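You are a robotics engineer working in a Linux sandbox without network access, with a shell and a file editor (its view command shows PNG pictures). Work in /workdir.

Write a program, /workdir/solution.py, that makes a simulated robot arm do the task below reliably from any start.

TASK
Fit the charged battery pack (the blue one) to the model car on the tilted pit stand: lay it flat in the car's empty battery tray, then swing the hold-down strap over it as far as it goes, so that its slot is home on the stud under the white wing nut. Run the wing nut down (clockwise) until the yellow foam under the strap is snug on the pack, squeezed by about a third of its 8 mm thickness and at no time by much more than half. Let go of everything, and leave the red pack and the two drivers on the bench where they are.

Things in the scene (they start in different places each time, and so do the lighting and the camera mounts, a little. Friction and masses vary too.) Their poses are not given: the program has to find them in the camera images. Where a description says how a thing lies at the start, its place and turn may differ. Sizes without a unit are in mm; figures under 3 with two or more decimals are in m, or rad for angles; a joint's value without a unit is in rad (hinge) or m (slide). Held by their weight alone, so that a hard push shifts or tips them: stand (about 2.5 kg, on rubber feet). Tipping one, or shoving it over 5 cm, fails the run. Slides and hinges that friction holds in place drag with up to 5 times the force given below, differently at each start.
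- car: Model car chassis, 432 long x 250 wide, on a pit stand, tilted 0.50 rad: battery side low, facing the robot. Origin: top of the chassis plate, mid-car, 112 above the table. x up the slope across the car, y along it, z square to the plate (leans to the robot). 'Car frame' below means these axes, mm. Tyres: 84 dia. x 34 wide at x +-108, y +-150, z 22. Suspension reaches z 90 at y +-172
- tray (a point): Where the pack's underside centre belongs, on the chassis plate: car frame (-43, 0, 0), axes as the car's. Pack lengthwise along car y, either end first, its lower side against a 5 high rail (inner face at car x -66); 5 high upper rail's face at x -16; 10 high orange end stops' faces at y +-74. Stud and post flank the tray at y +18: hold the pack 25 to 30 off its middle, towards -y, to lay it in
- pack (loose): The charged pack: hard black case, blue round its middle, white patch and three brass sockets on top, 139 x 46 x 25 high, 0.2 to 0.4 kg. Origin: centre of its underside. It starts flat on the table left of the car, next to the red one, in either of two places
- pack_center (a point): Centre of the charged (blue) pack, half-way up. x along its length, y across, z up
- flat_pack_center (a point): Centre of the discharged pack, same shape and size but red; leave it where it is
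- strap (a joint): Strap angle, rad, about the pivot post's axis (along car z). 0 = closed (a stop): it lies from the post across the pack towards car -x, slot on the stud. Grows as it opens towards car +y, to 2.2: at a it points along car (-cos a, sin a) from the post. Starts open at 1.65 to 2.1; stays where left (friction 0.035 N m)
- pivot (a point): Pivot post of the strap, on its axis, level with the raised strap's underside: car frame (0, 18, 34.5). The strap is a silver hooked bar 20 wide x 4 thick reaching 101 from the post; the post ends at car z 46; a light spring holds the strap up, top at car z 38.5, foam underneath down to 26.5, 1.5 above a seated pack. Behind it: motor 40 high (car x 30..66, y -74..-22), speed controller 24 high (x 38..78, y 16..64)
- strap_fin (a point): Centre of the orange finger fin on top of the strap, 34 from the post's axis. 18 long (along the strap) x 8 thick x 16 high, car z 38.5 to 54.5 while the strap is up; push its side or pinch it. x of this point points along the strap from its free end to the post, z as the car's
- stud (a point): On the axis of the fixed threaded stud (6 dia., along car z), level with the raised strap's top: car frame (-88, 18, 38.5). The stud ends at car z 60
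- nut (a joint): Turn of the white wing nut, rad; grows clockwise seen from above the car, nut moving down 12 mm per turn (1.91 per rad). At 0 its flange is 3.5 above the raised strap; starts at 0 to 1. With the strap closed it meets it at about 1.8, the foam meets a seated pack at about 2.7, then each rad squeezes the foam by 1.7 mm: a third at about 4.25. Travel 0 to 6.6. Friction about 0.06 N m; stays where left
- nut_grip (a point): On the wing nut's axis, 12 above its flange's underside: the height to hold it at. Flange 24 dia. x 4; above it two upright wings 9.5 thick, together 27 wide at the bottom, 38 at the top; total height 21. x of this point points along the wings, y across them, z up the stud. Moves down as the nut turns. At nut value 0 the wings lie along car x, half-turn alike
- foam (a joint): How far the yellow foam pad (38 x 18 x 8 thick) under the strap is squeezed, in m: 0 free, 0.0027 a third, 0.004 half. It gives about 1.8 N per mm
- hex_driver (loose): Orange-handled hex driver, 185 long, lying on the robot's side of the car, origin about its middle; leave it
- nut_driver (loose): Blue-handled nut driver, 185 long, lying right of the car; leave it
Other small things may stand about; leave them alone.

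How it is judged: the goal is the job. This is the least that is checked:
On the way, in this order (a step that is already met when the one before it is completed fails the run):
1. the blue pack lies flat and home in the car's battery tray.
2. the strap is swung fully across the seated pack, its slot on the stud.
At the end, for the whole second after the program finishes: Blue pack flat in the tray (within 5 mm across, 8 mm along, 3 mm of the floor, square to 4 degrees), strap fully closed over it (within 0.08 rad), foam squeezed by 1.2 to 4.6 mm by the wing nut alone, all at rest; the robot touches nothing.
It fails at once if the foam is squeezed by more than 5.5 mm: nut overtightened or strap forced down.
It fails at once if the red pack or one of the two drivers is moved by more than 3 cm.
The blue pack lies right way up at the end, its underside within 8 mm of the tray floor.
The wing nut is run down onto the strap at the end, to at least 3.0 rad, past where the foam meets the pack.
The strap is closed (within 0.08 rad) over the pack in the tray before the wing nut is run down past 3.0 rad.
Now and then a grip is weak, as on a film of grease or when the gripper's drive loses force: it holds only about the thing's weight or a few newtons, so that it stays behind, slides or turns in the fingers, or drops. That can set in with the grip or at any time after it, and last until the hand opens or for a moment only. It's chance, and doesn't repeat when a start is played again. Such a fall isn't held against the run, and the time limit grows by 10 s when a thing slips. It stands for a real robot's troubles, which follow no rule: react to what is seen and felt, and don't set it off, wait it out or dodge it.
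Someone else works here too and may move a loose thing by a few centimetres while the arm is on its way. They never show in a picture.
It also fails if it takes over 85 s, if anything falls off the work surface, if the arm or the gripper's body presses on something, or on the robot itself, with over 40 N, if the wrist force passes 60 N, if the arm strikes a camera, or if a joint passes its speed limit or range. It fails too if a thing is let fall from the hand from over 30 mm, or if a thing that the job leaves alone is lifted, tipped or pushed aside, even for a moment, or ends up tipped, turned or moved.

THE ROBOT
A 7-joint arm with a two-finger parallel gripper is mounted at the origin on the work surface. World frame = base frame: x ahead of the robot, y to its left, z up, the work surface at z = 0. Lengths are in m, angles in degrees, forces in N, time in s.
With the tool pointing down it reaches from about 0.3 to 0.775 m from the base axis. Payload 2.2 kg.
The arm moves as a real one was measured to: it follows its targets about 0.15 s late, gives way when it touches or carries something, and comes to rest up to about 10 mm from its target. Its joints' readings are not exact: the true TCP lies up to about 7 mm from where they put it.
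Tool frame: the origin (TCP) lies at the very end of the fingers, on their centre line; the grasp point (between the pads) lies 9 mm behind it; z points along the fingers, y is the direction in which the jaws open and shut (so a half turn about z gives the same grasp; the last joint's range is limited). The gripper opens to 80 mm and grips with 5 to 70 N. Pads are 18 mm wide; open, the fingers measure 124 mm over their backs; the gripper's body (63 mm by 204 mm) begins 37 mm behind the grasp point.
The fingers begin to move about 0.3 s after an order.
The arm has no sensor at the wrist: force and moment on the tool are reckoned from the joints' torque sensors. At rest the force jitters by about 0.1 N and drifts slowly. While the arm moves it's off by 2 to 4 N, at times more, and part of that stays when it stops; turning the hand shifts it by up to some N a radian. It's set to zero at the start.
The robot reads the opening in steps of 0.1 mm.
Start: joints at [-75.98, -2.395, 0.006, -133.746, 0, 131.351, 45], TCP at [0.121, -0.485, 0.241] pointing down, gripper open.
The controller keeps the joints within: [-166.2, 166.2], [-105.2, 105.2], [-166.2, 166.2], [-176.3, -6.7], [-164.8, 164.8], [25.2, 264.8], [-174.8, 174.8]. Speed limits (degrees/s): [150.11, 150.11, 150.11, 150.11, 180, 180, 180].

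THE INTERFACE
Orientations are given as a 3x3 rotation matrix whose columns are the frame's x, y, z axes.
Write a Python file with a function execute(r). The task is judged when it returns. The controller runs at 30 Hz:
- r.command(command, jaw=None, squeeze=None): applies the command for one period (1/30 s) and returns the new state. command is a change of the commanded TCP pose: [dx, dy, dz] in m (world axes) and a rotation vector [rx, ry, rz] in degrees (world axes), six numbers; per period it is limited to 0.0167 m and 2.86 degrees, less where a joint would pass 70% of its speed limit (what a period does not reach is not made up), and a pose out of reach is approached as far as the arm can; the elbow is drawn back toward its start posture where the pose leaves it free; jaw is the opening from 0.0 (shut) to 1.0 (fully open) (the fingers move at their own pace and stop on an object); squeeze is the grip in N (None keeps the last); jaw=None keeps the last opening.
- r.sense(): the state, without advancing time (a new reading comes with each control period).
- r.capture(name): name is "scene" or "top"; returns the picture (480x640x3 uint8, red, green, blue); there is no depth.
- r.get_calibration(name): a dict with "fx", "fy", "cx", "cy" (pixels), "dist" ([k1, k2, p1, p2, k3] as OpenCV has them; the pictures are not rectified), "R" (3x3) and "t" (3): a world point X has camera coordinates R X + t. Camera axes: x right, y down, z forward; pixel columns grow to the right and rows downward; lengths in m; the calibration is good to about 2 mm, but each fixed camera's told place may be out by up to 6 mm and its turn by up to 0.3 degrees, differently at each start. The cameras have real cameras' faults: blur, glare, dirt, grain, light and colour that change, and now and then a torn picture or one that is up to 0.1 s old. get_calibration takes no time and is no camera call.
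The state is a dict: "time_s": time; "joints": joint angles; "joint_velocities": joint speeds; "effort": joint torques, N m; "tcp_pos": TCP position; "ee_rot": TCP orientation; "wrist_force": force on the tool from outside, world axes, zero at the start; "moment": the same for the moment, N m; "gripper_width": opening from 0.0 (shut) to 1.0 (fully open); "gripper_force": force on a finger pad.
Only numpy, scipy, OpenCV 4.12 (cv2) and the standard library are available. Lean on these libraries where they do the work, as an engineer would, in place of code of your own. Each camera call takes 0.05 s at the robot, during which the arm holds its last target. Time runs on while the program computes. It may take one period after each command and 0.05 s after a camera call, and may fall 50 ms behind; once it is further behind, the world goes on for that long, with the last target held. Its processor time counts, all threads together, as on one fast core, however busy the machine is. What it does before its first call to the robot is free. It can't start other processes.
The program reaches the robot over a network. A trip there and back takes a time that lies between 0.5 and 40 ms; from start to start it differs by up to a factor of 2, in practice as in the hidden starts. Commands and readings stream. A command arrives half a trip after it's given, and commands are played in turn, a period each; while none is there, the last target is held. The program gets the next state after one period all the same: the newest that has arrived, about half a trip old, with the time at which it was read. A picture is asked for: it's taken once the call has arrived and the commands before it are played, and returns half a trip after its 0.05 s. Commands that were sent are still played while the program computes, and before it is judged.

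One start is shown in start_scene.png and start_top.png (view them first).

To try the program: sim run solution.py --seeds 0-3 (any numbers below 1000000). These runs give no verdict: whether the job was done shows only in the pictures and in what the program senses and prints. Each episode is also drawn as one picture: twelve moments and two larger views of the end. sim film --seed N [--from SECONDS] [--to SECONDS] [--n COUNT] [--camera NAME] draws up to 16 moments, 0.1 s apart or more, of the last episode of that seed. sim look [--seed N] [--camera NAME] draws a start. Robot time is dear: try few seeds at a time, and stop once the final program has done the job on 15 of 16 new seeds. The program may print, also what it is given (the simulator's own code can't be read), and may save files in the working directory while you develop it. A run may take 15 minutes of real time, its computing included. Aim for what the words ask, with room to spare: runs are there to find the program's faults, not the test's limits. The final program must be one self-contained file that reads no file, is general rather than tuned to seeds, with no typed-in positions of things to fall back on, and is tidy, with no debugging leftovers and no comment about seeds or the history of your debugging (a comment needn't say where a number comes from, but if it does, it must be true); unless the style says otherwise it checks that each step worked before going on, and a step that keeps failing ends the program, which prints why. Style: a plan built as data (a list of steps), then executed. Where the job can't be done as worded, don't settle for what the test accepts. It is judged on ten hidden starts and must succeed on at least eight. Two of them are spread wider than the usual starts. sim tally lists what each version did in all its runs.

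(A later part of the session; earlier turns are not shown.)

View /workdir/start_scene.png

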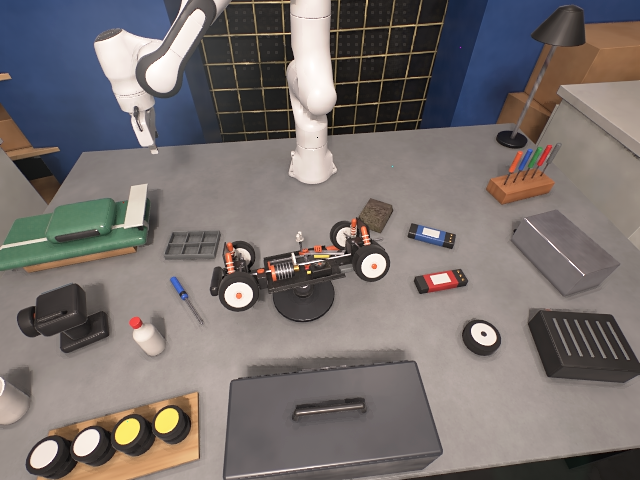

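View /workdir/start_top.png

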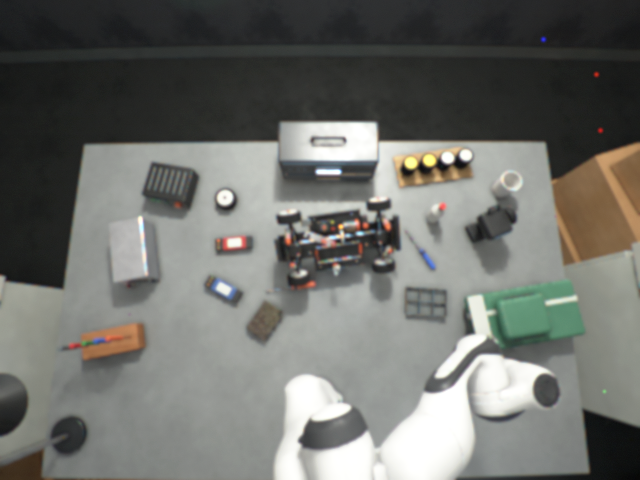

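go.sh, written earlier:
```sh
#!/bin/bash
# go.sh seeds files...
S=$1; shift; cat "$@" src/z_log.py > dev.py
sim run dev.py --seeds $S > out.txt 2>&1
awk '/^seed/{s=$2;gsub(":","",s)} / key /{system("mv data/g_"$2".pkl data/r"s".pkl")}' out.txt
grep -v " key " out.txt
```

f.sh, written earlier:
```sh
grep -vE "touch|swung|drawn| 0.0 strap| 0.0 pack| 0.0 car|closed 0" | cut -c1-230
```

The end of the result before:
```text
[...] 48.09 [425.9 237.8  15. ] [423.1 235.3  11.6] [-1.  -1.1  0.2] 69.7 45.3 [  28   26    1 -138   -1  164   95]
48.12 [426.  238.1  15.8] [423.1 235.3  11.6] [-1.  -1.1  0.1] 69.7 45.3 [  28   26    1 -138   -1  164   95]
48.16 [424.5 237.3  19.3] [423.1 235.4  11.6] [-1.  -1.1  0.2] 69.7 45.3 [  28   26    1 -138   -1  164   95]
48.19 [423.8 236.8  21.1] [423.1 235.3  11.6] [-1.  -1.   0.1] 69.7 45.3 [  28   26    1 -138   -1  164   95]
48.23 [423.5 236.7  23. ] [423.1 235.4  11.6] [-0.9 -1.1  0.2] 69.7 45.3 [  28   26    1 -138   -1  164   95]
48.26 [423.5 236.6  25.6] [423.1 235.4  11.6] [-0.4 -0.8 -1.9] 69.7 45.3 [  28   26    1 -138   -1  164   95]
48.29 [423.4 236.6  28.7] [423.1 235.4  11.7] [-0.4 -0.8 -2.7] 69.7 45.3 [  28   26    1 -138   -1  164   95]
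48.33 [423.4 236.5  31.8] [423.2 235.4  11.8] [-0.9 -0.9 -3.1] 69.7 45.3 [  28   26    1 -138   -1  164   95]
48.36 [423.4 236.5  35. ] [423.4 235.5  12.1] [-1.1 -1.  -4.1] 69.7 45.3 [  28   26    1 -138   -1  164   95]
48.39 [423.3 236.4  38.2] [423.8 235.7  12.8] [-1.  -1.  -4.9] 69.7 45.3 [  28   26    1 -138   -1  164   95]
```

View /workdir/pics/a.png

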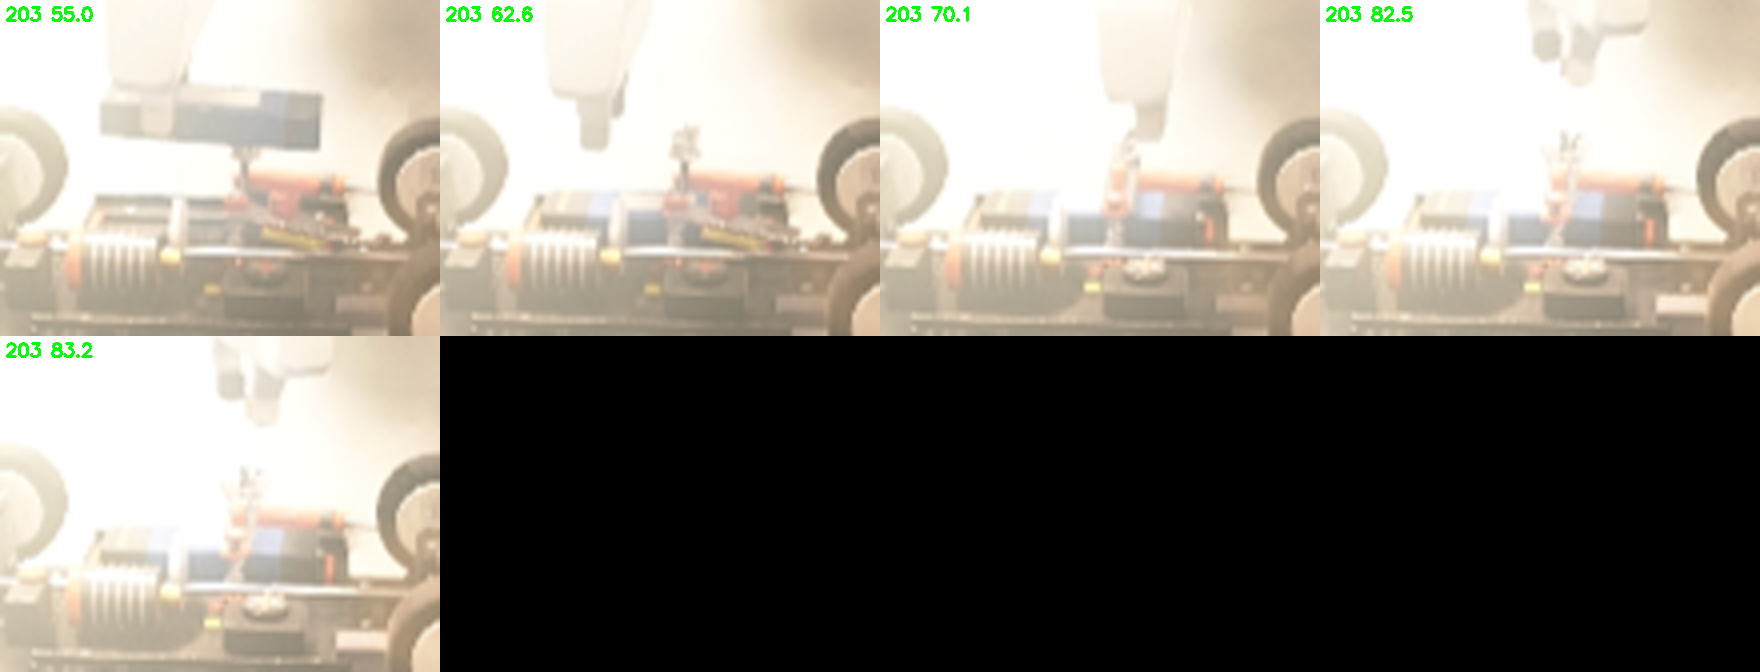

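```bash
cd /workdir; export OMP_NUM_THREADS=1; cat > t6.py <<'E'
from off import *
for s in [0,2,3,4,5,6,7,9,10,12,13,14,15,16,17,18,102,108,127,203]:
    V=[v for v in views(s) if v.name=='scene'];c0=car_from_wheels(V[0]);o=[]
    for v in V:
        if v.arm.pose.rot[2,2]<-.95:continue
        car=car_pose(*car_from_wheels(v,c0,(42,42,.24)));A=np.arange(-.06,2.25,.02);e=strap_evidence(v,car,A);a=A[e.argmax()]
        st=a if a>1.5 else 0
        v.hide([car.to_world(k) for k in (strap_frame(st).to_world(grid([-12,102],[-11,11],[25,40])),strap_frame(st).to_world(grid([23,45],[-5,5],[38,56])),*BEHIND_TRAY)])
        f=max([pitched_pack_fit(v,car.child(TRAY_X*X,turn(np.pi/2*Z)),h,[0,0,0]) for h in(0,np.pi)],key=lambda f:f.match)
        o.append('%s c%.2f o%.2f@%.1f m%.2f b%.2f h%.0f'%('E' if v.arm.pad_force>3 else 'S',e[A<.05].max(),e[A>.25].max(),A[A>.25][e[A>.25].argmax()],f.match,f.blueness,f.values[1]))
    print(s,round(min(DBG),2),' | '.join(o[:4]));DBG.clear()
E
python3 t6.py
```

```text
0 1.49 E c0.18 o1.38@2.0 m0.49 b0.01 h-0 | S c0.03 o1.42@2.0 m0.65 b0.26 h0 | S c0.69 o0.22@0.3 m0.71 b0.28 h-1 | S c0.76 o0.31@0.3 m0.70 b0.29 h-0
2 1.62 E c0.06 o1.32@2.0 m0.66 b0.01 h-5 | S c0.05 o1.43@2.0 m0.64 b0.23 h-3 | S c0.84 o0.17@0.3 m0.68 b0.31 h-3 | S c0.65 o0.15@0.3 m0.65 b0.30 h-2
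3 1.61 E c0.15 o1.94@1.9 m0.48 b-0.06 h-5 | S c0.07 o1.93@1.9 m0.70 b0.33 h-1 | S c0.97 o0.21@1.9 m0.65 b0.31 h-1 | S c0.80 o0.17@1.9 m0.70 b0.34 h-1
4 1.51 E c0.10 o1.25@1.8 m0.40 b0.00 h-3 | S c0.05 o1.22@1.8 m0.69 b0.27 h-0 | S c0.87 o0.16@0.3 m0.73 b0.26 h-1 | S c0.77 o0.14@0.3 m0.75 b0.28 h-1
5 1.58 E c0.19 o1.28@1.8 m0.47 b0.01 h-1 | S c0.04 o1.38@1.8 m0.68 b0.39 h-1 | S c0.75 o0.12@1.5 m0.69 b0.42 h-1 | S c0.72 o0.12@1.2 m0.71 b0.42 h-1
6 1.53 E c0.22 o1.34@1.9 m0.43 b0.02 h-2 | S c0.20 o1.33@1.9 m0.57 b0.20 h-2 | S c0.54 o0.61@1.1 m0.62 b0.22 h-2 | S c0.66 o0.61@1.1 m0.64 b0.22 h-2
7 1.75 E c0.10 o1.82@2.0 m0.59 b-0.01 h-2 | S c0.08 o1.81@2.0 m0.65 b0.28 h-0 | S c0.79 o0.10@0.3 m0.65 b0.26 h-0 | S c0.68 o0.08@0.3 m0.66 b0.28 h-0
9 1.43 E c0.13 o1.29@2.1 m0.67 b-0.05 h-2 | S c0.08 o1.33@2.1 m0.77 b0.39 h-2 | S c0.77 o0.14@1.5 m0.78 b0.37 h-2 | S c0.82 o0.15@1.5 m0.81 b0.40 h-2
10 1.47 E c0.09 o1.72@1.7 m0.71 b0.02 h-5 | S c0.02 o1.75@1.7 m0.75 b0.30 h-1 | S c0.77 o0.15@1.7 m0.69 b0.31 h-2 | S c0.41 o0.12@1.7 m0.68 b0.30 h-2
12 1.65 E c0.09 o1.63@1.8 m0.76 b-0.01 h-9 | S c0.07 o1.54@1.8 m0.64 b0.14 h-14 | S c0.76 o0.14@0.3 m0.74 b0.14 h-4 | S c0.53 o0.09@0.3 m0.77 b0.15 h-3
13 1.56 E c0.12 o1.42@2.1 m0.71 b0.03 h-5 | S c0.04 o1.24@2.1 m0.73 b0.32 h-2 | S c0.98 o0.13@1.9 m0.68 b0.32 h-3 | S c0.82 o0.12@1.8 m0.69 b0.34 h-3
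14 1.64 E c0.22 o2.09@1.9 m0.58 b-0.01 h-3 | S c0.21 o2.34@1.9 m0.69 b0.35 h-1 | S c1.12 o0.71@0.3 m0.74 b0.35 h-2 | S c1.00 o0.86@0.3 m0.73 b0.38 h-2
15 1.69 E c0.03 o1.76@1.7 m0.59 b0.08 h-8 | S c0.05 o1.80@1.7 m0.68 b0.30 h-2 | S c0.72 o0.14@0.3 m0.71 b0.31 h-2 | S c0.59 o0.12@0.3 m0.71 b0.27 h-2
16 1.43 E c0.00 o0.27@1.7 m0.66 b0.03 h-7 | S c0.00 o0.26@1.7 m0.88 b0.14 h-2 | S c0.55 o0.10@0.3 m0.76 b0.14 h-3 | S c0.53 o0.23@0.3 m0.79 b0.25 h-3
17 1.39 E c0.08 o1.31@1.8 m0.59 b-0.01 h-4 | S c0.01 o1.26@1.8 m0.62 b0.25 h-2 | S c0.75 o0.12@0.3 m0.69 b0.29 h-2 | S c0.65 o0.15@0.3 m0.71 b0.28 h-2
18 1.52 E c0.09 o1.32@1.9 m0.36 b0.00 h-3 | S c0.01 o1.27@1.9 m0.63 b0.24 h-2 | S c0.53 o0.08@0.3 m0.66 b0.25 h-3 | S c0.44 o0.10@0.3 m0.63 b0.26 h-3
102 1.74 E c0.17 o1.85@1.9 m0.59 b-0.05 h-6 | S c0.16 o1.81@1.8 m0.71 b0.30 h-1 | S c0.87 o0.19@0.3 m0.75 b0.35 h-2 | S c0.72 o0.14@0.3 m0.75 b0.33 h-2
108 1.64 E c0.27 o2.11@1.7 m0.55 b-0.00 h-2 | S c0.17 o2.10@1.7 m0.65 b0.24 h0 | S c0.92 o0.14@1.9 m0.62 b0.26 h-2 | S c0.83 o0.16@1.9 m0.63 b0.27 h-1
127 1.67 E c0.74 o1.58@1.9 m0.72 b0.01 h-2 | S c0.86 o1.61@1.9 m0.76 b0.28 h0 | S c0.73 o0.71@0.7 m0.71 b0.19 h-0 | S c0.83 o0.84@0.7 m0.74 b0.31 h-0
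203 0.92 E c0.09 o3.95@2.0 m0.53 b0.06 h-4 | S c0.12 o3.25@2.0 m0.46 b0.11 h2 | S c0.22 o0.73@1.3 m0.53 b0.11 h1 | S c0.10 o0.63@1.3 m0.63 b0.11 h-4
```

```bash
cd /workdir; export OMP_NUM_THREADS=1; cat > rep.py <<'E'
def rep(p,*prs):
    s=open(p).read()
    for a,b in prs:
        assert s.count(a)==1,a; s=s.replace(a,b)
    open(p,'w').write(s)
E
python3 - <<'E'
from rep import rep
rep('src/c_job.py',
('''        angles = np.arange(-0.06, 0.45, 0.02)
''','''        angles = np.arange(-0.06, 2.25, 0.02)
'''),
('''"""The fin must show where it stands when closed; orange things behind the car may show beside it."""''','''"""The fin must not show much better at another angle; glare may pale it, and other things are orange too."""'''),
('''        self.say('closed', evidence[angles < 0.05].max(), evidence.max())
        if evidence[angles < 0.05].max() < max(0.2, 0.65 * evidence.max()):
            raise StepFailed("the strap is not seen closed")''','''        closed, ajar, wide = (evidence[angles < most].max() for most in (0.05, 0.45, 2.25))
        self.say('closed', closed, ajar, wide)
        if ajar > 1.5 * closed + 0.15 or wide > closed + 0.8:
            raise StepFailed("the strap is seen standing open")'''),
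('''        home = abs(along) < 12 and -7 < height < 3.5 and abs(pitch) < 0.07
        if fit.match < 0.3 or fit.blueness < 0.08 or not home:
''','''        askew = abs(along) > 12 or height + PACK_HALF_LENGTH * abs(pitch) > 6.5
        missing = fit.match < 0.3 or fit.blueness < 0.08 or height < -7
        if (askew and fit.match > 0.5) if self.felt_home else (askew or missing):
'''),
('''    def check_pack_seated(self):
''','''    def check_pack_seated(self):
        """The pack must show flat in the tray; if it was felt there, only a clear picture can overrule that."""
'''),
('''        self.say('squared',''','''        self.felt_home = arm.touching() and abs(self.tcp_on_car()[0] - home) < 2.5
        self.say('squared','''),
('''        self.nut = 0.5 ''','''        self.felt_home = False              # whether a finger has felt the pack lying against the lower rail
        self.nut = 0.5 '''),
('''        arm = self.arm
        if not self.pack_gone():
            self.put_pack_back()''','''        arm, self.felt_home = self.arm, False
        if not self.pack_gone() and np.linalg.norm(arm.pose.pos - self.grasp.tool.pos) < 5:
            arm.work_jaws(56)
            return "grip the pack"
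        if not self.pack_gone():
            self.put_pack_back()'''),
("arm.creep(-Z, height() + 10, arm.resists(-Z, 6), 45)","arm.creep(-Z, max(height() - 6, 0), arm.resists(-Z, 6), 45)"),
("        for _ in range(round(height() / 18 / PERIOD)):\n","        for _ in range(round(height() / 18 / PERIOD)):\n"),
('''        self.descend(tool)
        arm.work_jaws(0, 70)''','''        if np.linalg.norm(arm.pose.pos - tool.pos) > 12:
            self.descend(tool)
        else:
            arm.move(tool)
        arm.work_jaws(0, 70)'''),
("self.travel(Pose(push[1], push[0].rot))","self.go_to_entry(Pose(push[1], push[0].rot))"),
('Job.grip_pack, recover=Job.regain_pack)','Job.grip_pack, recover=Job.regain_pack, tries=5)'),
('Job.ease_pack_off, [Job.check_pack_level], Job.regain_pack)','Job.ease_pack_off, [Job.check_pack_level], Job.regain_pack, tries=5)'),
('''        grasp, shift = self.grasp, self.draw_out()
        self.grasp = grasp._replace(entry=grasp.entry + shift)
''','''        grasp, shift = self.grasp, self.draw_out()
        self.way_out = grasp.entry + shift
'''),
('''        entry = self.grasp.entry
        if np.linalg.norm((entry - self.arm.goal.pos)[:2]) > 10:
            self.move_pack(entry, 200)
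        self.move_pack(np.r_[entry[:2], TRAVEL_HEIGHT - 10], 220)''','''        if np.linalg.norm((self.way_out - self.arm.goal.pos)[:2]) > 10:
            self.move_pack(self.way_out, 200)
        self.move_pack(np.r_[self.way_out[:2], TRAVEL_HEIGHT - 10], 220)'''),
("np.r_[self.grasp.entry[:2], tool.pos[2]]","np.r_[self.way_out[:2], tool.pos[2]]"),
("self.grasp = self.strap = None","self.grasp = self.way_out = self.strap = None"),
("                    self.hold = grasp.hold\n","                    self.hold, self.way_out = grasp.hold, grasp.entry\n"),
('''"""Hover over the pack and look again, as''','''"""Hover over the pack and look again, as'''),
("        self.nudges = cycle([7.0, -14.0])\n","        self.nudges = cycle([7.0, -14.0])   # along the slope, for when the tray is not felt\n"),
)
E
python3 build.py; python3 lint.py solution.py u;awk 'length>120{print FNR": "$0}' solution.py; sim run solution.py --seeds 203-207
```

```text
unused ['execute']
seed 203: ran (52.18 s, 1.58 s of it while the program computed)
  peaks (forces smoothed over 0.04 s; joint_speed as a share of its limit): {'wrist_N': 8.85, 'joint_speed': 0.58}; upsets: ['pack was moved 23 mm at 17.9 s']
  printed:
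    'let go of the pack' failed: the pack is not seen flat in the tray
    Stopping: the blue pack is not lying right way up on the bench or on the tray.
seed 204: ran (59.17 s, 1.06 s of it while the program computed)
  peaks (forces smoothed over 0.04 s; joint_speed as a share of its limit): {'wrist_N': 13.21, 'joint_speed': 0.68}
  printed:
    Done: pack seated, strap closed, wing nut at 4.23 rad.
seed 205: ran (59.39 s, 1.32 s of it while the program computed)
  peaks (forces smoothed over 0.04 s; joint_speed as a share of its limit): {'wrist_N': 16.22, 'joint_speed': 0.51}; upsets: ['pack was moved 21 mm at 18.8 s']
  printed:
    Done: pack seated, strap closed, wing nut at 4.23 rad.
seed 206: stopped at 105.01 s: out of time (105.01 s, 1.18 s of it while the program computed)
  peaks (forces smoothed over 0.04 s; joint_speed as a share of its limit): {'wrist_N': 9.57, 'joint_speed': 0.57}; upsets: ['pack was moved 22 mm at 17.4 s']
  printed:
    'ease the pack off the bench' failed: the grip on the pack gave way
    'lay the pack in the tray' failed: the pack keeps coming to rest above the tray's floor
    'lay the pack in the tray' failed: the pack keeps coming to rest above the tray's floor
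seed 207: ran (57.16 s, 1.07 s of it while the program computed)
  peaks (forces smoothed over 0.04 s; joint_speed as a share of its limit): {'wrist_N': 13.56, 'joint_speed': 0.67}; upsets: ['pack was moved 16 mm at 16.7 s']
  printed:
    Done: pack seated, strap closed, wing nut at 4.24 rad.
seed 203 drawn, picture: /workdir/pics/film_109_203.png
seed 204 drawn, picture: /workdir/pics/film_109_204.png
seed 205 drawn, picture: /workdir/pics/film_109_205.png
seed 206 drawn, picture: /workdir/pics/film_109_206.png
seed 207 drawn, picture: /workdir/pics/film_109_207.png
5 run
```

View /workdir/pics/film_109_203.png

View /workdir/pics/film_109_206.png

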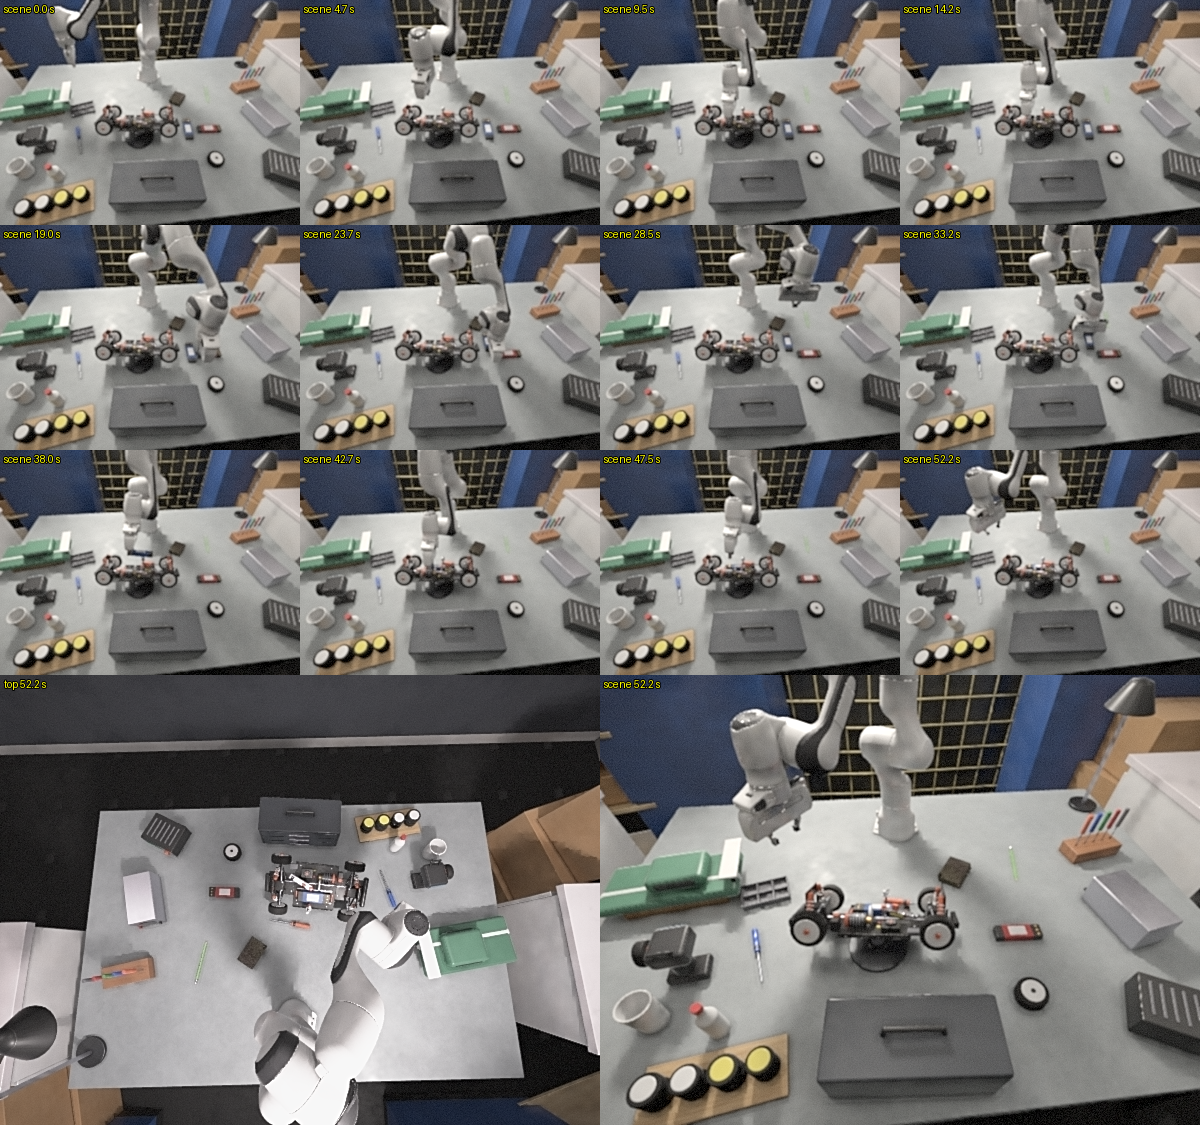

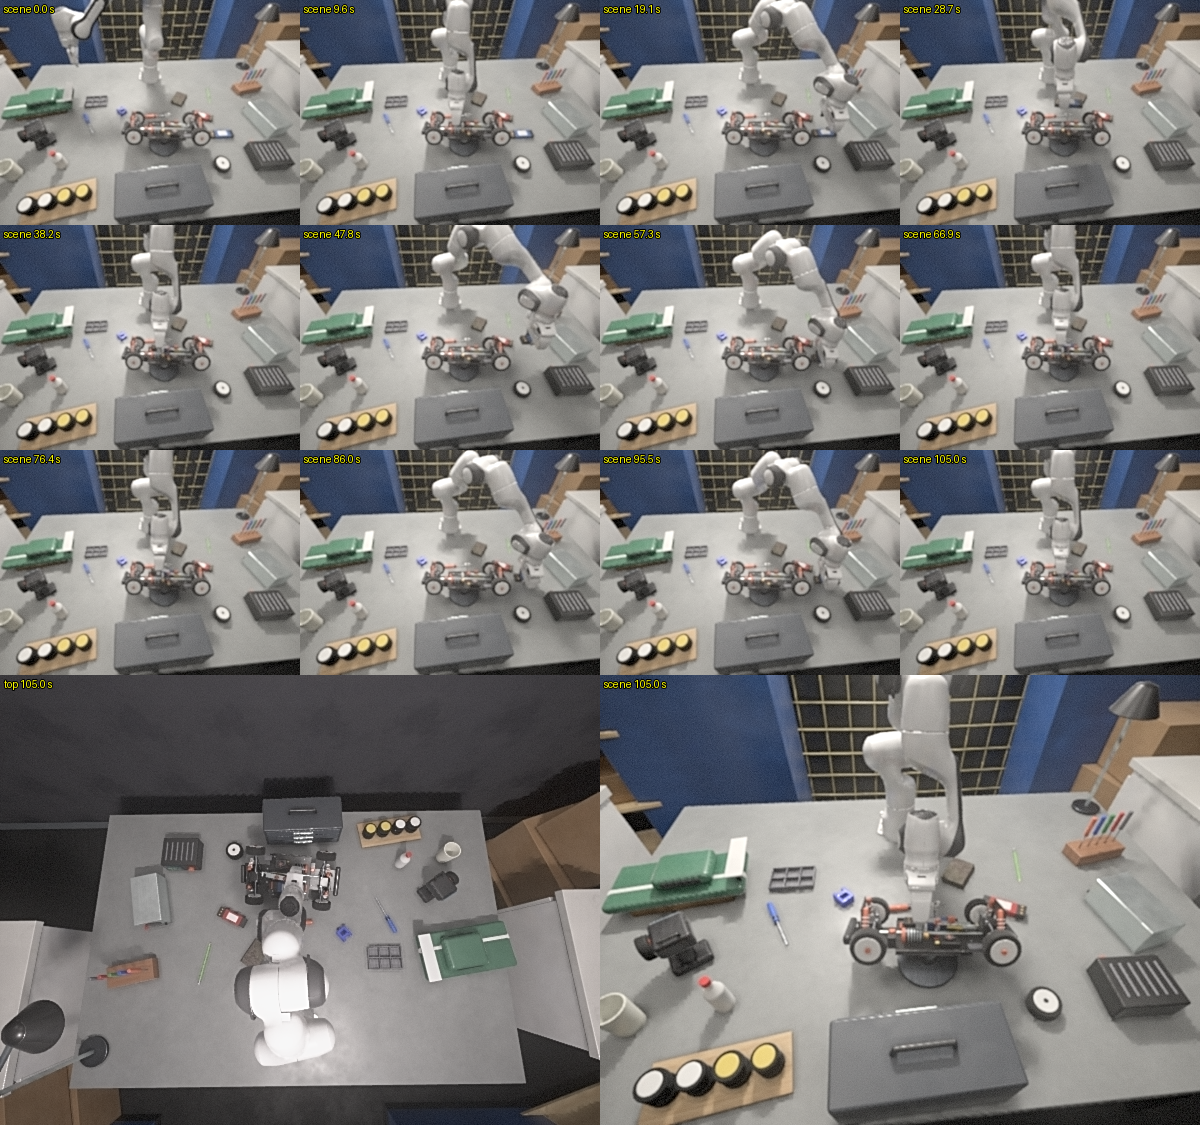

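```bash
cd /workdir; ./go.sh 203,206 src/[abc]_*.py | sh f.sh | grep -vE " (lean|push) "
```

```text
seed 203: ran (52.79 s, 2.12 s of it while the program computed)
  peaks (forces smoothed over 0.04 s; joint_speed as a share of its limit): {'wrist_N': 10.31, 'joint_speed': 0.58}; upsets: ['pack was moved 23 mm at 18.1 s']
  printed:
    13.6 offset [1.8, -2.34, 1.94] [-35.0, 20.0, 14.0, -149.0, -11.0, 196.0, -50.0]
    13.9 grasp 1.0 78.0 -8.48 [48.0, -18.0, 0.0, 3.14] [0.0, 0.0, 150.0]
    18.4 pack ['scene'] [[534.6, 208.65, 3.08, 0.82, 0.98, 0.14]]
    18.4 grasp 1.0 78.0 6.17 [48.0, -18.0, 0.0, 3.14] [0.0, 0.0, 150.0]
    28.0 pack ['scene'] [[453.58, 210.8, -3.23, 0.87, 1.0, 0.08]]
    28.0 grasp 1.0 78.0 20.74 [48.0, -18.0, 0.0, 3.14] [0.0, 0.0, 150.0]
    32.9 gripped 45.47 69.32 [0.14, -0.68, 0.21]
    33.7 level [0.03, -0.62, 0.0] [0.88, 0.85, 0.07] [0.03, -0.61, 0.0] [0.88, 0.85, 0.07]
    35.2 level [2.11, 0.01, -0.01] [0.89, 0.88, 0.11] [11.27, -2.93, 1.54] [0.21, 0.78, 0.07]
    39.3 hold [0.58, 49.97, -16.43, 0.01, 0.0] [0.65, 48.43, -16.7, 0.01, 3.14] 45.47 69.41
    39.3 hold [0.33, 48.73, -10.18, 1.36, 3.14] [0.34, 47.53, 2.93, 0.58, 3.14] 45.47 69.41
    42.6 landed -40.0 1.0 0.28 -0.48 1.33 -92.02 [-39.18, -47.66, 9.76] [-35.0, 18.0, 17.0, -149.0, -2.0, 194.0, -55.0]
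    44.7 squared [-0.27, -46.87, 11.4] 1.6
    46.2 seated [22.67, -0.72, -0.34] [0.56, 0.4, 0.06]
    'let go of the pack' failed: the pack is not seen flat in the tray
    47.7 seated [22.69, -0.7, -0.34] [0.56, 0.4, 0.06]
    50.6 pack [] []
    50.6 retake 0.0 -43.0 5.0 0.52
    Stopping: the blue pack is not lying right way up on the bench or on the tray.
seed 206: ran (57.76 s, 1.42 s of it while the program computed)
  peaks (forces smoothed over 0.04 s; joint_speed as a share of its limit): {'wrist_N': 12.04, 'joint_speed': 0.57}; upsets: ['pack was moved 22 mm at 17.4 s']
  printed:
    13.1 offset [6.29, 0.3, -0.17] [1.0, 22.0, -4.0, -143.0, -0.0, 194.0, -41.0]
    13.5 grasp 1.0 78.0 41.61 [30.0, -18.0, 0.0, 3.14] [0.0, 0.0, 150.0]
    17.8 pack ['scene'] [[588.4, 386.18, -1.61, 0.82, 0.92, 0.4]]
    17.8 grasp 1.0 78.0 63.57 [30.0, -18.0, 0.0, 3.14] [0.0, 0.0, 150.0]
    22.6 gripped 45.47 69.36 [0.07, 0.15, -1.78]
    23.4 level [-0.4, 1.15, -0.08] [0.62, 0.32, 0.41] [-4.9, 11.46, 0.62] [0.58, 0.5, 0.21]
    24.9 level [0.85, 1.93, 0.12] [0.75, 0.35, 0.45] [39.67, -27.92, 2.29] [0.67, 0.58, 0.25]
    28.8 hold [0.66, 36.5, -20.79, 0.14, 0.0] [0.85, 28.99, -20.98, 0.13, 3.14] 45.17 70.0
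    32.7 landed -40.0 1.0 1.46 1.46 13.14 -27.4 [-41.55, -27.99, 12.95] [11.0, 21.0, -10.0, -142.0, 4.0, 191.0, -41.0]
    34.7 squared [-0.3, -28.31, 14.17] 1.59
    36.1 seated [2.91, -1.71, -0.04] [0.69, 0.3, 0.35]
    42.2 pushed [-37.47, 30.25, 45.58] -0.75 [-1.11, 6.96, 0.36] [34.0, 17.0, -27.0, -143.0, -3.0, 186.0, -27.0]
    48.1 nut 10.14 59.99 [-89.01, 18.53, 47.16] 0.5 [39.0, 17.0, -31.0, -151.0, -2.0, 193.0, -88.0]
    53.6 turned 10.14 60.21 [-86.59, 17.71, 40.0] 4.24 [20.0, 17.0, -3.0, -146.0, 48.0, 192.0, 81.0]
    56.0 seated [2.87, -1.98, -0.03] [0.73, 0.44, 0.4]
    Done: pack seated, strap closed, wing nut at 4.24 rad.
2 run
```

```bash
cd /workdir; export OMP_NUM_THREADS=1; cat > t7.py <<'E'
from off import *
np.set_printoptions(precision=1,suppress=True,linewidth=250)
for s in eval(sys.argv[1]):
    V=views(s);car=car_pose(*car_from_wheels(V[0]));d=pickle.load(open(f'data/r{s}.pkl','rb'))
    L=[Arm(St(l[2])) for l in d['log'] if l[1]==0 and 43<l[2]['gripper_width']*80<48 and l[2]['ee_rot'][2,2]>-.95]
    z=np.array([car.to_local(a.pose.pos)[2] for a in L]);z-=z[-1];L=L[-60:][::-3][::-1];z=z[-60:][::-3][::-1]
    f=lambda v:' '.join('%6.1f'%x for x in v)
    print(s);print(' z',f(z));print(' F',f([a.force@car.rot[:,2] for a in L]));print(' M',f([a.moment@car.rot[:,0]/10 for a in L]))
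E
python3 t7.py "[206,203,102,108,14,12,13,15,18,127,16]"; python3 sh.py 206,203 22 scene
```

View /workdir/pics/a.png

```text
206
 z   -8.6   -8.8   -9.6  -11.1  -13.3  -15.8  -18.1  -19.5  -20.0  -20.7  -22.3  -24.6  -27.3  -29.9  -31.9  -34.5   -0.1    0.2    0.3    0.0
 F   -1.4   -1.5   -1.1   -0.4   -1.3   -0.5    1.1    2.7    3.6    3.8    3.2    3.0    1.9    3.5    2.6   22.0    0.1   -0.3   -0.3    0.7
 M   22.2   15.0   21.5   40.2   26.6   47.2   70.7   73.5   78.6   84.8   67.4   63.0   40.0   47.4   43.9  -14.6  -10.6  -10.1  -12.7   -6.5
203
 z   36.7   30.2   24.1   19.0   15.8   15.1   15.4   15.5   15.0   13.7   11.7    9.4    7.0    5.0    3.3    1.8    0.3    0.2    0.1    0.0
 F   -2.3   -2.4   -1.9   -1.9   -3.4   -3.5   -2.9   -2.9   -2.5   -1.9   -2.5   -1.5   -2.9   -1.8   -1.2   -2.0    0.7    1.2    3.5    6.2
 M  -97.5  -72.9 -118.8  -95.2 -111.7 -131.7 -132.0 -123.9 -108.7  -76.6  -87.0  -76.5  -65.2  -58.5  -72.7  -93.5 -105.9 -119.0 -123.3 -136.0
102
 z  -23.0  -23.0  -23.0  -23.2  -23.4  -23.7  -24.4  -25.9  -28.0  -30.3  -32.6  -34.6  -36.4  -37.6  -37.9  -37.9   -0.2   -0.1    0.0    0.0
 F   -3.7   -4.0   -4.0   -3.4   -3.8   -3.4   -3.3   -3.5   -2.7   -3.4   -2.7   -2.0   -1.9    0.7    2.1    4.6   -1.1   -1.2   -0.9   -0.9
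 M  -15.7  -11.8  -11.2  -23.0  -15.3  -17.8  -24.7  -11.9   -5.5    3.2   -6.8  -12.8   -4.2    3.1    6.4    8.1  -18.6  -17.7  -16.1  -15.4
108
 z  -22.8  -22.9  -22.6  -22.5  -22.6  -23.0  -24.2  -25.8  -27.6  -29.4  -31.3  -33.1  -34.8  -36.4  -37.6  -38.2    0.3    0.2    0.1    0.0
 F   -3.0   -3.7   -3.8   -4.0   -3.2   -2.7   -3.1   -2.7   -2.4   -2.2   -2.0   -1.9   -2.9   -2.1   -1.1    5.4   -1.0   -0.7   -1.4   -0.7
 M   21.0   10.8   10.4    9.3    1.2   11.2   13.4    9.9   13.8   21.2   16.6   20.3   23.4   38.1   36.1   35.7   42.3   40.3   40.9   44.3
14
 z  -20.3  -20.4  -20.4  -20.5  -20.5  -20.5  -20.9  -22.2  -24.1  -26.1  -28.1  -30.0  -31.8  -33.5  -35.3  -36.9   -0.0    0.0    0.0    0.0
 F   -2.6   -2.5   -3.0   -2.8   -2.5   -3.3   -3.2   -3.6   -2.8   -2.8   -3.7   -3.0   -3.5   -3.8   -3.8   13.6   -0.5   -0.3   -0.6   -1.1
 M  -59.5  -51.4  -70.6  -59.4  -52.8  -70.4  -66.9  -77.8  -68.9  -42.9  -30.3  -38.5  -28.7  -29.6  -30.4  -43.8   -9.0  -23.0  -24.7  -23.4
12
 z  -16.5  -20.8  -22.8  -22.7  -22.5  -22.8  -23.9  -25.7  -27.6  -29.4  -31.2  -32.9  -34.6  -36.4  -37.9  -38.1    0.0    0.1    0.0    0.0
 F   -2.0   -0.1   -1.7   -2.4   -2.7   -2.4   -1.6   -1.0   -1.5   -0.6   -0.9   -1.2   -1.4   -1.8    3.6    7.9    1.0    0.6    0.4    0.8
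 M  -63.5  -84.3  -37.2  -56.4  -64.4    3.0  -15.5   -6.6  -77.5  -64.6  -45.7   14.5    7.9  -13.4    6.4   -1.7  -74.7  -76.2  -81.6  -43.5
13
 z  -21.4  -21.3  -21.3  -21.5  -22.1  -23.6  -25.6  -27.9  -30.0  -31.9  -33.5  -35.0  -36.4  -37.5  -37.6  -37.6   -0.0    0.1    0.0    0.0
 F   -3.2   -3.1   -2.7   -3.0   -2.4   -2.3   -2.2   -3.1   -1.8   -2.7   -3.0   -3.5   -3.0    2.2    1.9    7.0   -0.8   -0.5    0.2   -0.2
 M   -4.8   -5.5  -10.5   -1.4  -12.1  -28.3  -28.0  -28.5  -45.4  -30.1  -35.5  -10.4  -31.3  -17.7  -16.8  -18.8  -29.0  -35.7  -42.2  -29.2
15
 z  -19.5  -19.9  -20.1  -20.7  -22.0  -23.7  -25.4  -26.9  -28.4  -29.9  -31.6  -33.4  -35.3  -36.9  -37.2  -37.3   -0.2   -0.0   -0.0    0.0
 F   -0.1   -0.1   -0.0   -0.1   -0.6   -0.0   -0.3   -1.0   -0.6   -1.3    0.0   -0.8   -0.0    2.2    4.2    7.6    0.3    0.1    0.0    0.0
 M  147.0  124.4  126.6  141.9  149.7  154.7  151.2  146.4  144.2  118.7  138.0  129.5  133.8  135.7  127.7  112.6  129.4  126.5  125.3  122.7
18
 z  -22.9  -22.8  -22.8  -22.8  -22.8  -23.0  -23.7  -24.9  -26.8  -29.1  -31.2  -33.1  -34.6  -34.9  -34.9  -35.1   -0.1    0.0   -0.0    0.0
 F   -1.3   -1.3   -1.2   -1.3   -1.1   -0.8   -0.6   -0.8    0.3   -0.8   -0.1   -0.6    3.1    3.3    4.8    7.5   -0.4   -0.2   -0.4   -0.4
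 M   91.5   83.1   78.7   82.8   77.1   72.2   69.1   47.2   14.9   28.2   26.3   50.1   13.2   12.5   15.7    5.8    5.2    1.8   15.3   -3.9
127
 z  -22.3  -22.3  -21.7  -21.4  -21.4  -21.6  -22.5  -24.1  -26.0  -27.7  -29.2  -30.3  -31.6  -32.9  -33.9  -35.1   -0.3   -0.0    0.0    0.0
 F   -3.4   -3.3   -3.7   -3.7   -3.9   -3.3   -2.8   -2.5   -2.2   -2.4   -1.8   -1.6   -1.5    1.4    1.4    3.4   -1.6   -2.1   -2.1   -1.6
 M   59.6   40.3   66.0   77.8   83.2   54.7   53.0   33.7   92.9   91.6   99.2   85.1   67.0   70.6   77.0  144.9   64.9   74.7   71.4   78.6
16
 z  -19.2  -19.1  -19.2  -19.2  -19.7  -21.1  -23.0  -25.0  -26.8  -28.6  -30.4  -32.3  -34.2  -36.0  -37.4  -37.8   -0.3   -0.1    0.0    0.0
 F   -1.3   -1.6   -2.3   -1.8   -0.6   -1.0   -0.5   -0.2   -0.1   -0.5   -1.3   -0.7   -0.6   -0.0    2.1    6.8    0.2    0.5    0.5    0.4
 M  -16.8  -14.3  -10.9  -17.0  -20.6  -17.5  -23.0  -30.2  -32.1  -26.2  -16.5  -21.0  -24.3  -28.6    4.5   11.6   -1.1    1.3    1.6   -0.7
```

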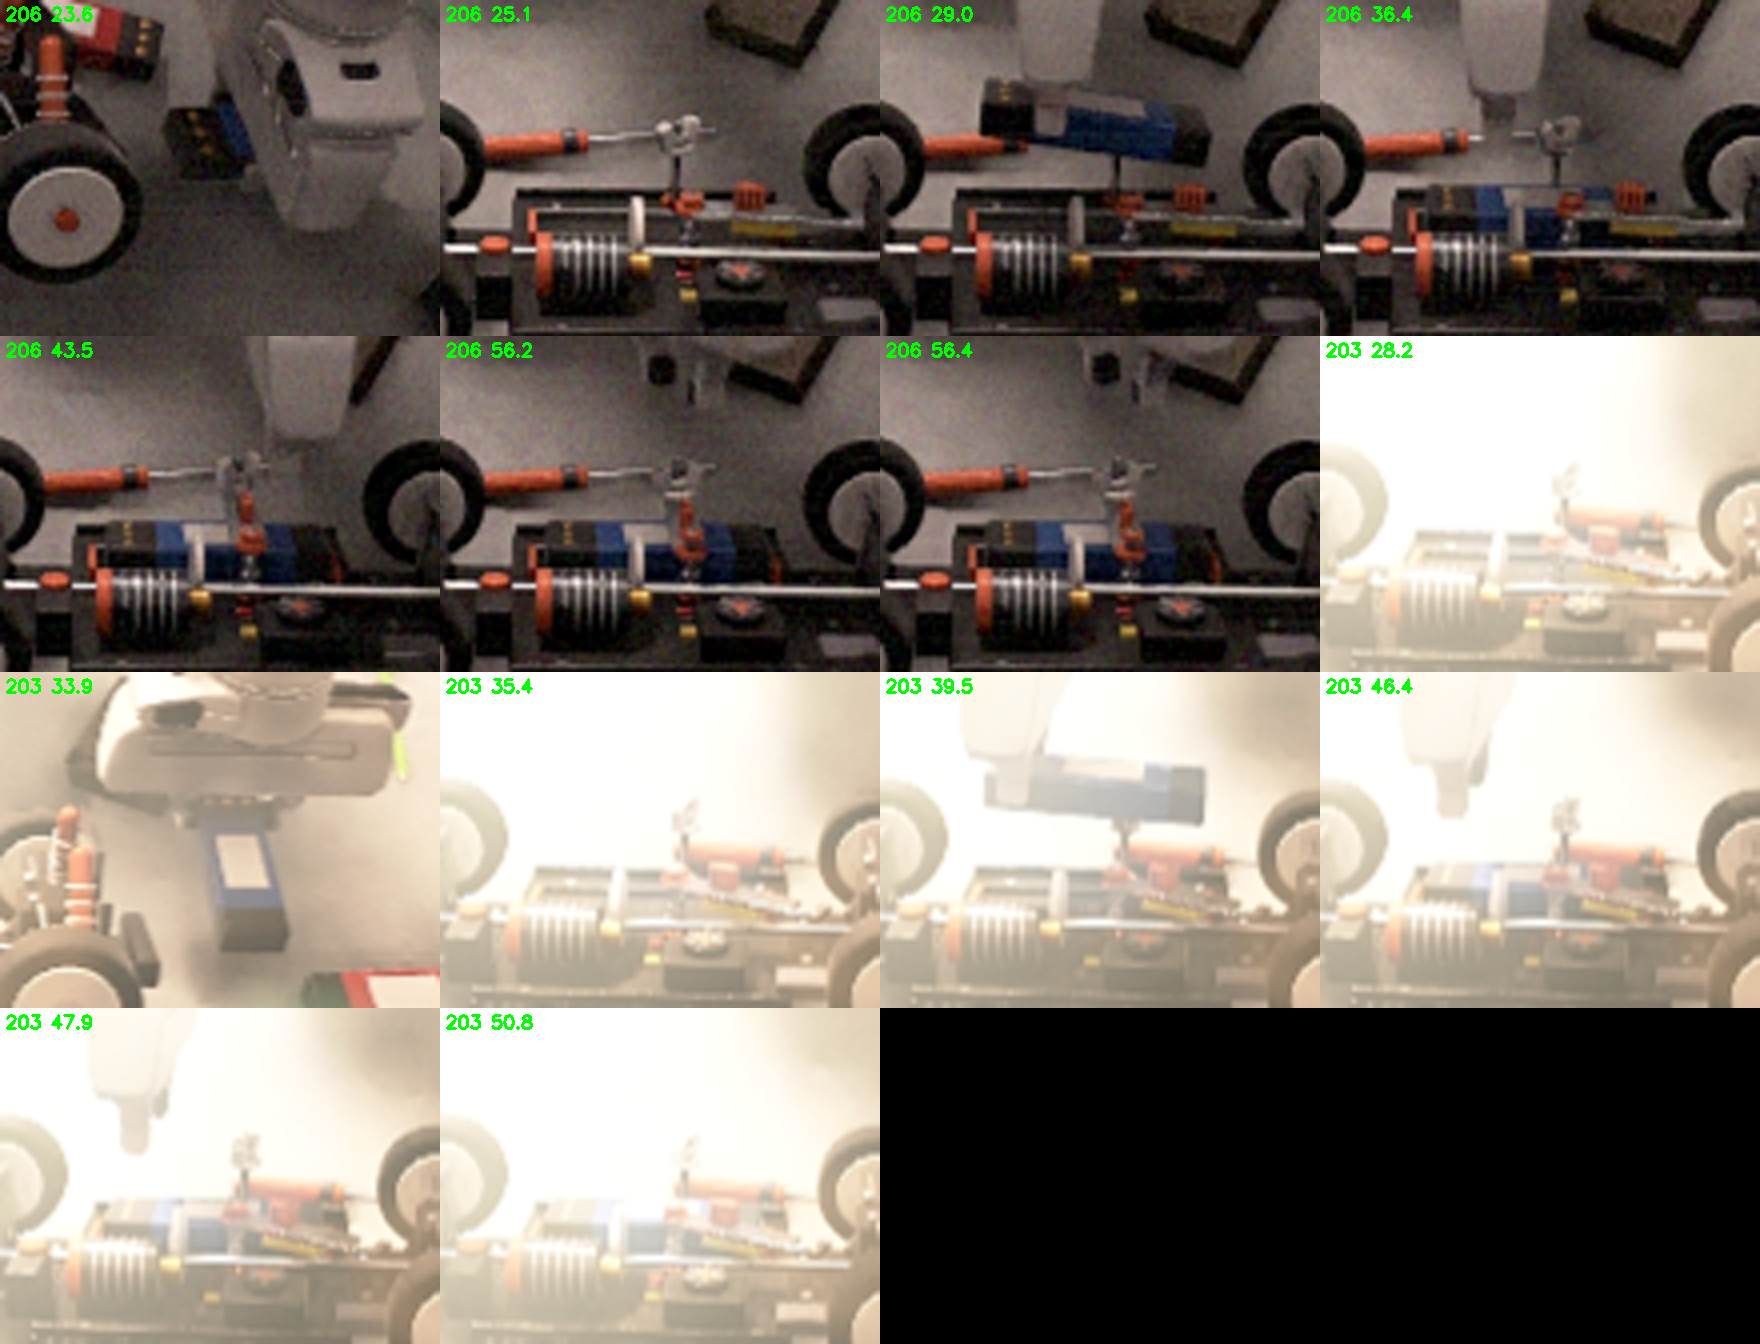

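```bash
cd /workdir; export OMP_NUM_THREADS=1; python3 tail.py 206 23.4 25 4 | cut -c1-100; python3 - <<'E'
from rep import rep
s=open('src/c_job.py').read()
a=s.index("        x, y, other_xs = -40.0");b=s.index("            arm.move(arm.goal.shifted(10 *")
rep('src/c_job.py',(s[a:b],'''        x, y, other_xs, moved_along = -40.0, 0.5, cycle([-42.0, -37.0]), False
        for _ in range(6):
            rest, first, load_y = self.lower_pack(x, y)
            if rest > 14:                                       # on the nut or the post, or turned in the fingers
                x = next(other_xs)
                self.carry_pack()
                self.check_hold()
            elif rest > (6 if load_y < -45 else 7.5):           # on an end stop
                y, moved_along = y - 4 * np.sign(load_y), True
            elif rest > 1 and first > 7.5 and not moved_along:  # perhaps pivoted up on the far end stop
                y, moved_along = y - 4, True
            elif rest > 3 and x < -37:                          # on a rail, and it may be the lower one
                x = -37.0
            else:
                return
'''),
("if (askew and fit.match > 0.5) if self.felt_home else (askew or missing):","clear = fit.match > 0.5 and fit.blueness > 0.12\n        if (askew and clear) if self.felt_home else (askew or missing):"))
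rep('src/a_vision.py',('''def pitched_pack_fit(''','''def pack_on_tray_fit(view, car):
    """Fit (x, y, yaw), in the car's frame, of a pack that lies on or about the tray."""
    starts = product((TRAY_X - 6, TRAY_X + 6), (-24, 0, 24), (np.pi / 2, -np.pi / 2))
    fits = [fit_pack(view, lambda *place: car.child(*flat_pose(*place)), start) for start in starts]
    return max(fits, key=lambda fit: fit.match * (fit.blueness > 0.025))


def pitched_pack_fit('''))
E
python3 - <<'E'
from off import *
for s,t0,t1 in((203,50,52),(17,33,43),(203,0,1),(17,0,1),(206,0,1)):
    V=views(s);car=car_pose(*car_from_orange_parts(V[1],car_from_wheels(V[0])))
    for v in V:
        if v.name=='top' and t0<v.t<t1: t=time.time();print(s,v.t,pack_on_tray_fit(v,car),time.time()-t)
E
```

```text
23.69 [583.9 357.1  57.4] [585.8 355.   48.8] [ 2.6  0.7 -2.6] 69.3 45.5 [ 30  44   2 -94  -2 139 -1
23.82 [584.  357.1  70.7] [586.  355.2  49.4] [ 2.1  0.7 -4. ] 69.3 45.5 [ 30  44   2 -94  -2 139 -1
23.96 [584.  357.1  99.1] [588.  356.3  57. ] [ 1.3  0.1 -5.9] 69.3 45.5 [ 30  44   2 -94  -2 139 -1
24.09 [584.8 357.7 131.8] [590.8 357.9  81.1] [ 2.4 -0.5 -5. ] 69.3 45.5 [ 30  41   2 -94  -2 137 -1
24.23 [586.6 358.8 164.6] [592.6 358.3 118.9] [ 2.7  0.3 -3.4] 69.3 45.5 [ 30  38   2 -94  -2 133 -1
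24.36 [586.5 358.7 197.6] [592.7 358.  156.8] [ 1.   0.8 -1.6] 69.3 45.5 [ 30  35   2 -94  -2 129 -1
24.49 [586.4 358.6 228.4] [591.9 357.5 189.4] [ 0.6  0.8 -3.3] 28.5 45.5 [ 30  32   2 -93  -1 126 -1
24.62 [586.2 358.6 245.8] [591.  357.  219.4] [ 0.1 -0.5 -1.9] 70.0 45.2 [ 30  30   2 -92  -1 122 -1
24.76 [585.2 358.3 245.8] [589.6 356.4 242.3] [ 0.6  0.9 -1.2] 70.0 45.2 [ 30  28   2 -91  -1 120 -1
24.89 [586.8 359.4 241.7] [588.  356.1 247.2] [ 2.3 -0.4 -2.9] 70.0 45.2 [ 30  28   2 -91  -1 119 -1
203 50.9333 PackFit(values=array([-44.94,  10.13,   1.61]), match=np.float64(0.49144146937600763), visible=np.float64(1.0), blueness=np.float32(0.10965469)) 0.2133338451385498
203 51.3 PackFit(values=array([-44.98,  10.16,   1.61]), match=np.float64(0.49488319932985336), visible=np.float64(1.0), blueness=np.float32(0.11340104)) 0.2189006805419922
17 34.625 PackFit(values=array([-38.21,  -1.99,  -1.52]), match=np.float64(0.6609653131441435), visible=np.float64(0.698005698005698), blueness=np.float32(0.15690815)) 0.19021844863891602
17 38.775 PackFit(values=array([-37.78,  -1.12,  -1.54]), match=np.float64(0.6611252678979809), visible=np.float64(1.0), blueness=np.float32(0.21251908)) 0.20416545867919922
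17 41.2417 PackFit(values=array([-37.74,  -1.08,  -1.54]), match=np.float64(0.6547205184672299), visible=np.float64(1.0), blueness=np.float32(0.20622055)) 0.2141275405883789
17 42.5667 PackFit(values=array([-37.76,  -1.09,  -1.54]), match=np.float64(0.6512682590449079), visible=np.float64(1.0), blueness=np.float32(0.20633529)) 0.21600055694580078
203 0.3167 PackFit(values=array([-74.42, -19.42,   1.8 ]), match=np.float64(0.3271335349407305), visible=np.float64(1.0), blueness=np.float32(0.03056735)) 0.27971339225769043
17 0.3083 PackFit(values=array([-61.16, -38.29,   1.46]), match=np.float64(0.19745092626437444), visible=np.float64(1.0), blueness=np.float32(0.011795788)) 0.26835060119628906
206 0.3167 PackFit(values=array([-34.75,  -6.91,   1.56]), match=np.float64(0.3069691274732189), visible=np.float64(1.0), blueness=np.float32(0.006918161)) 0.3072969913482666
```

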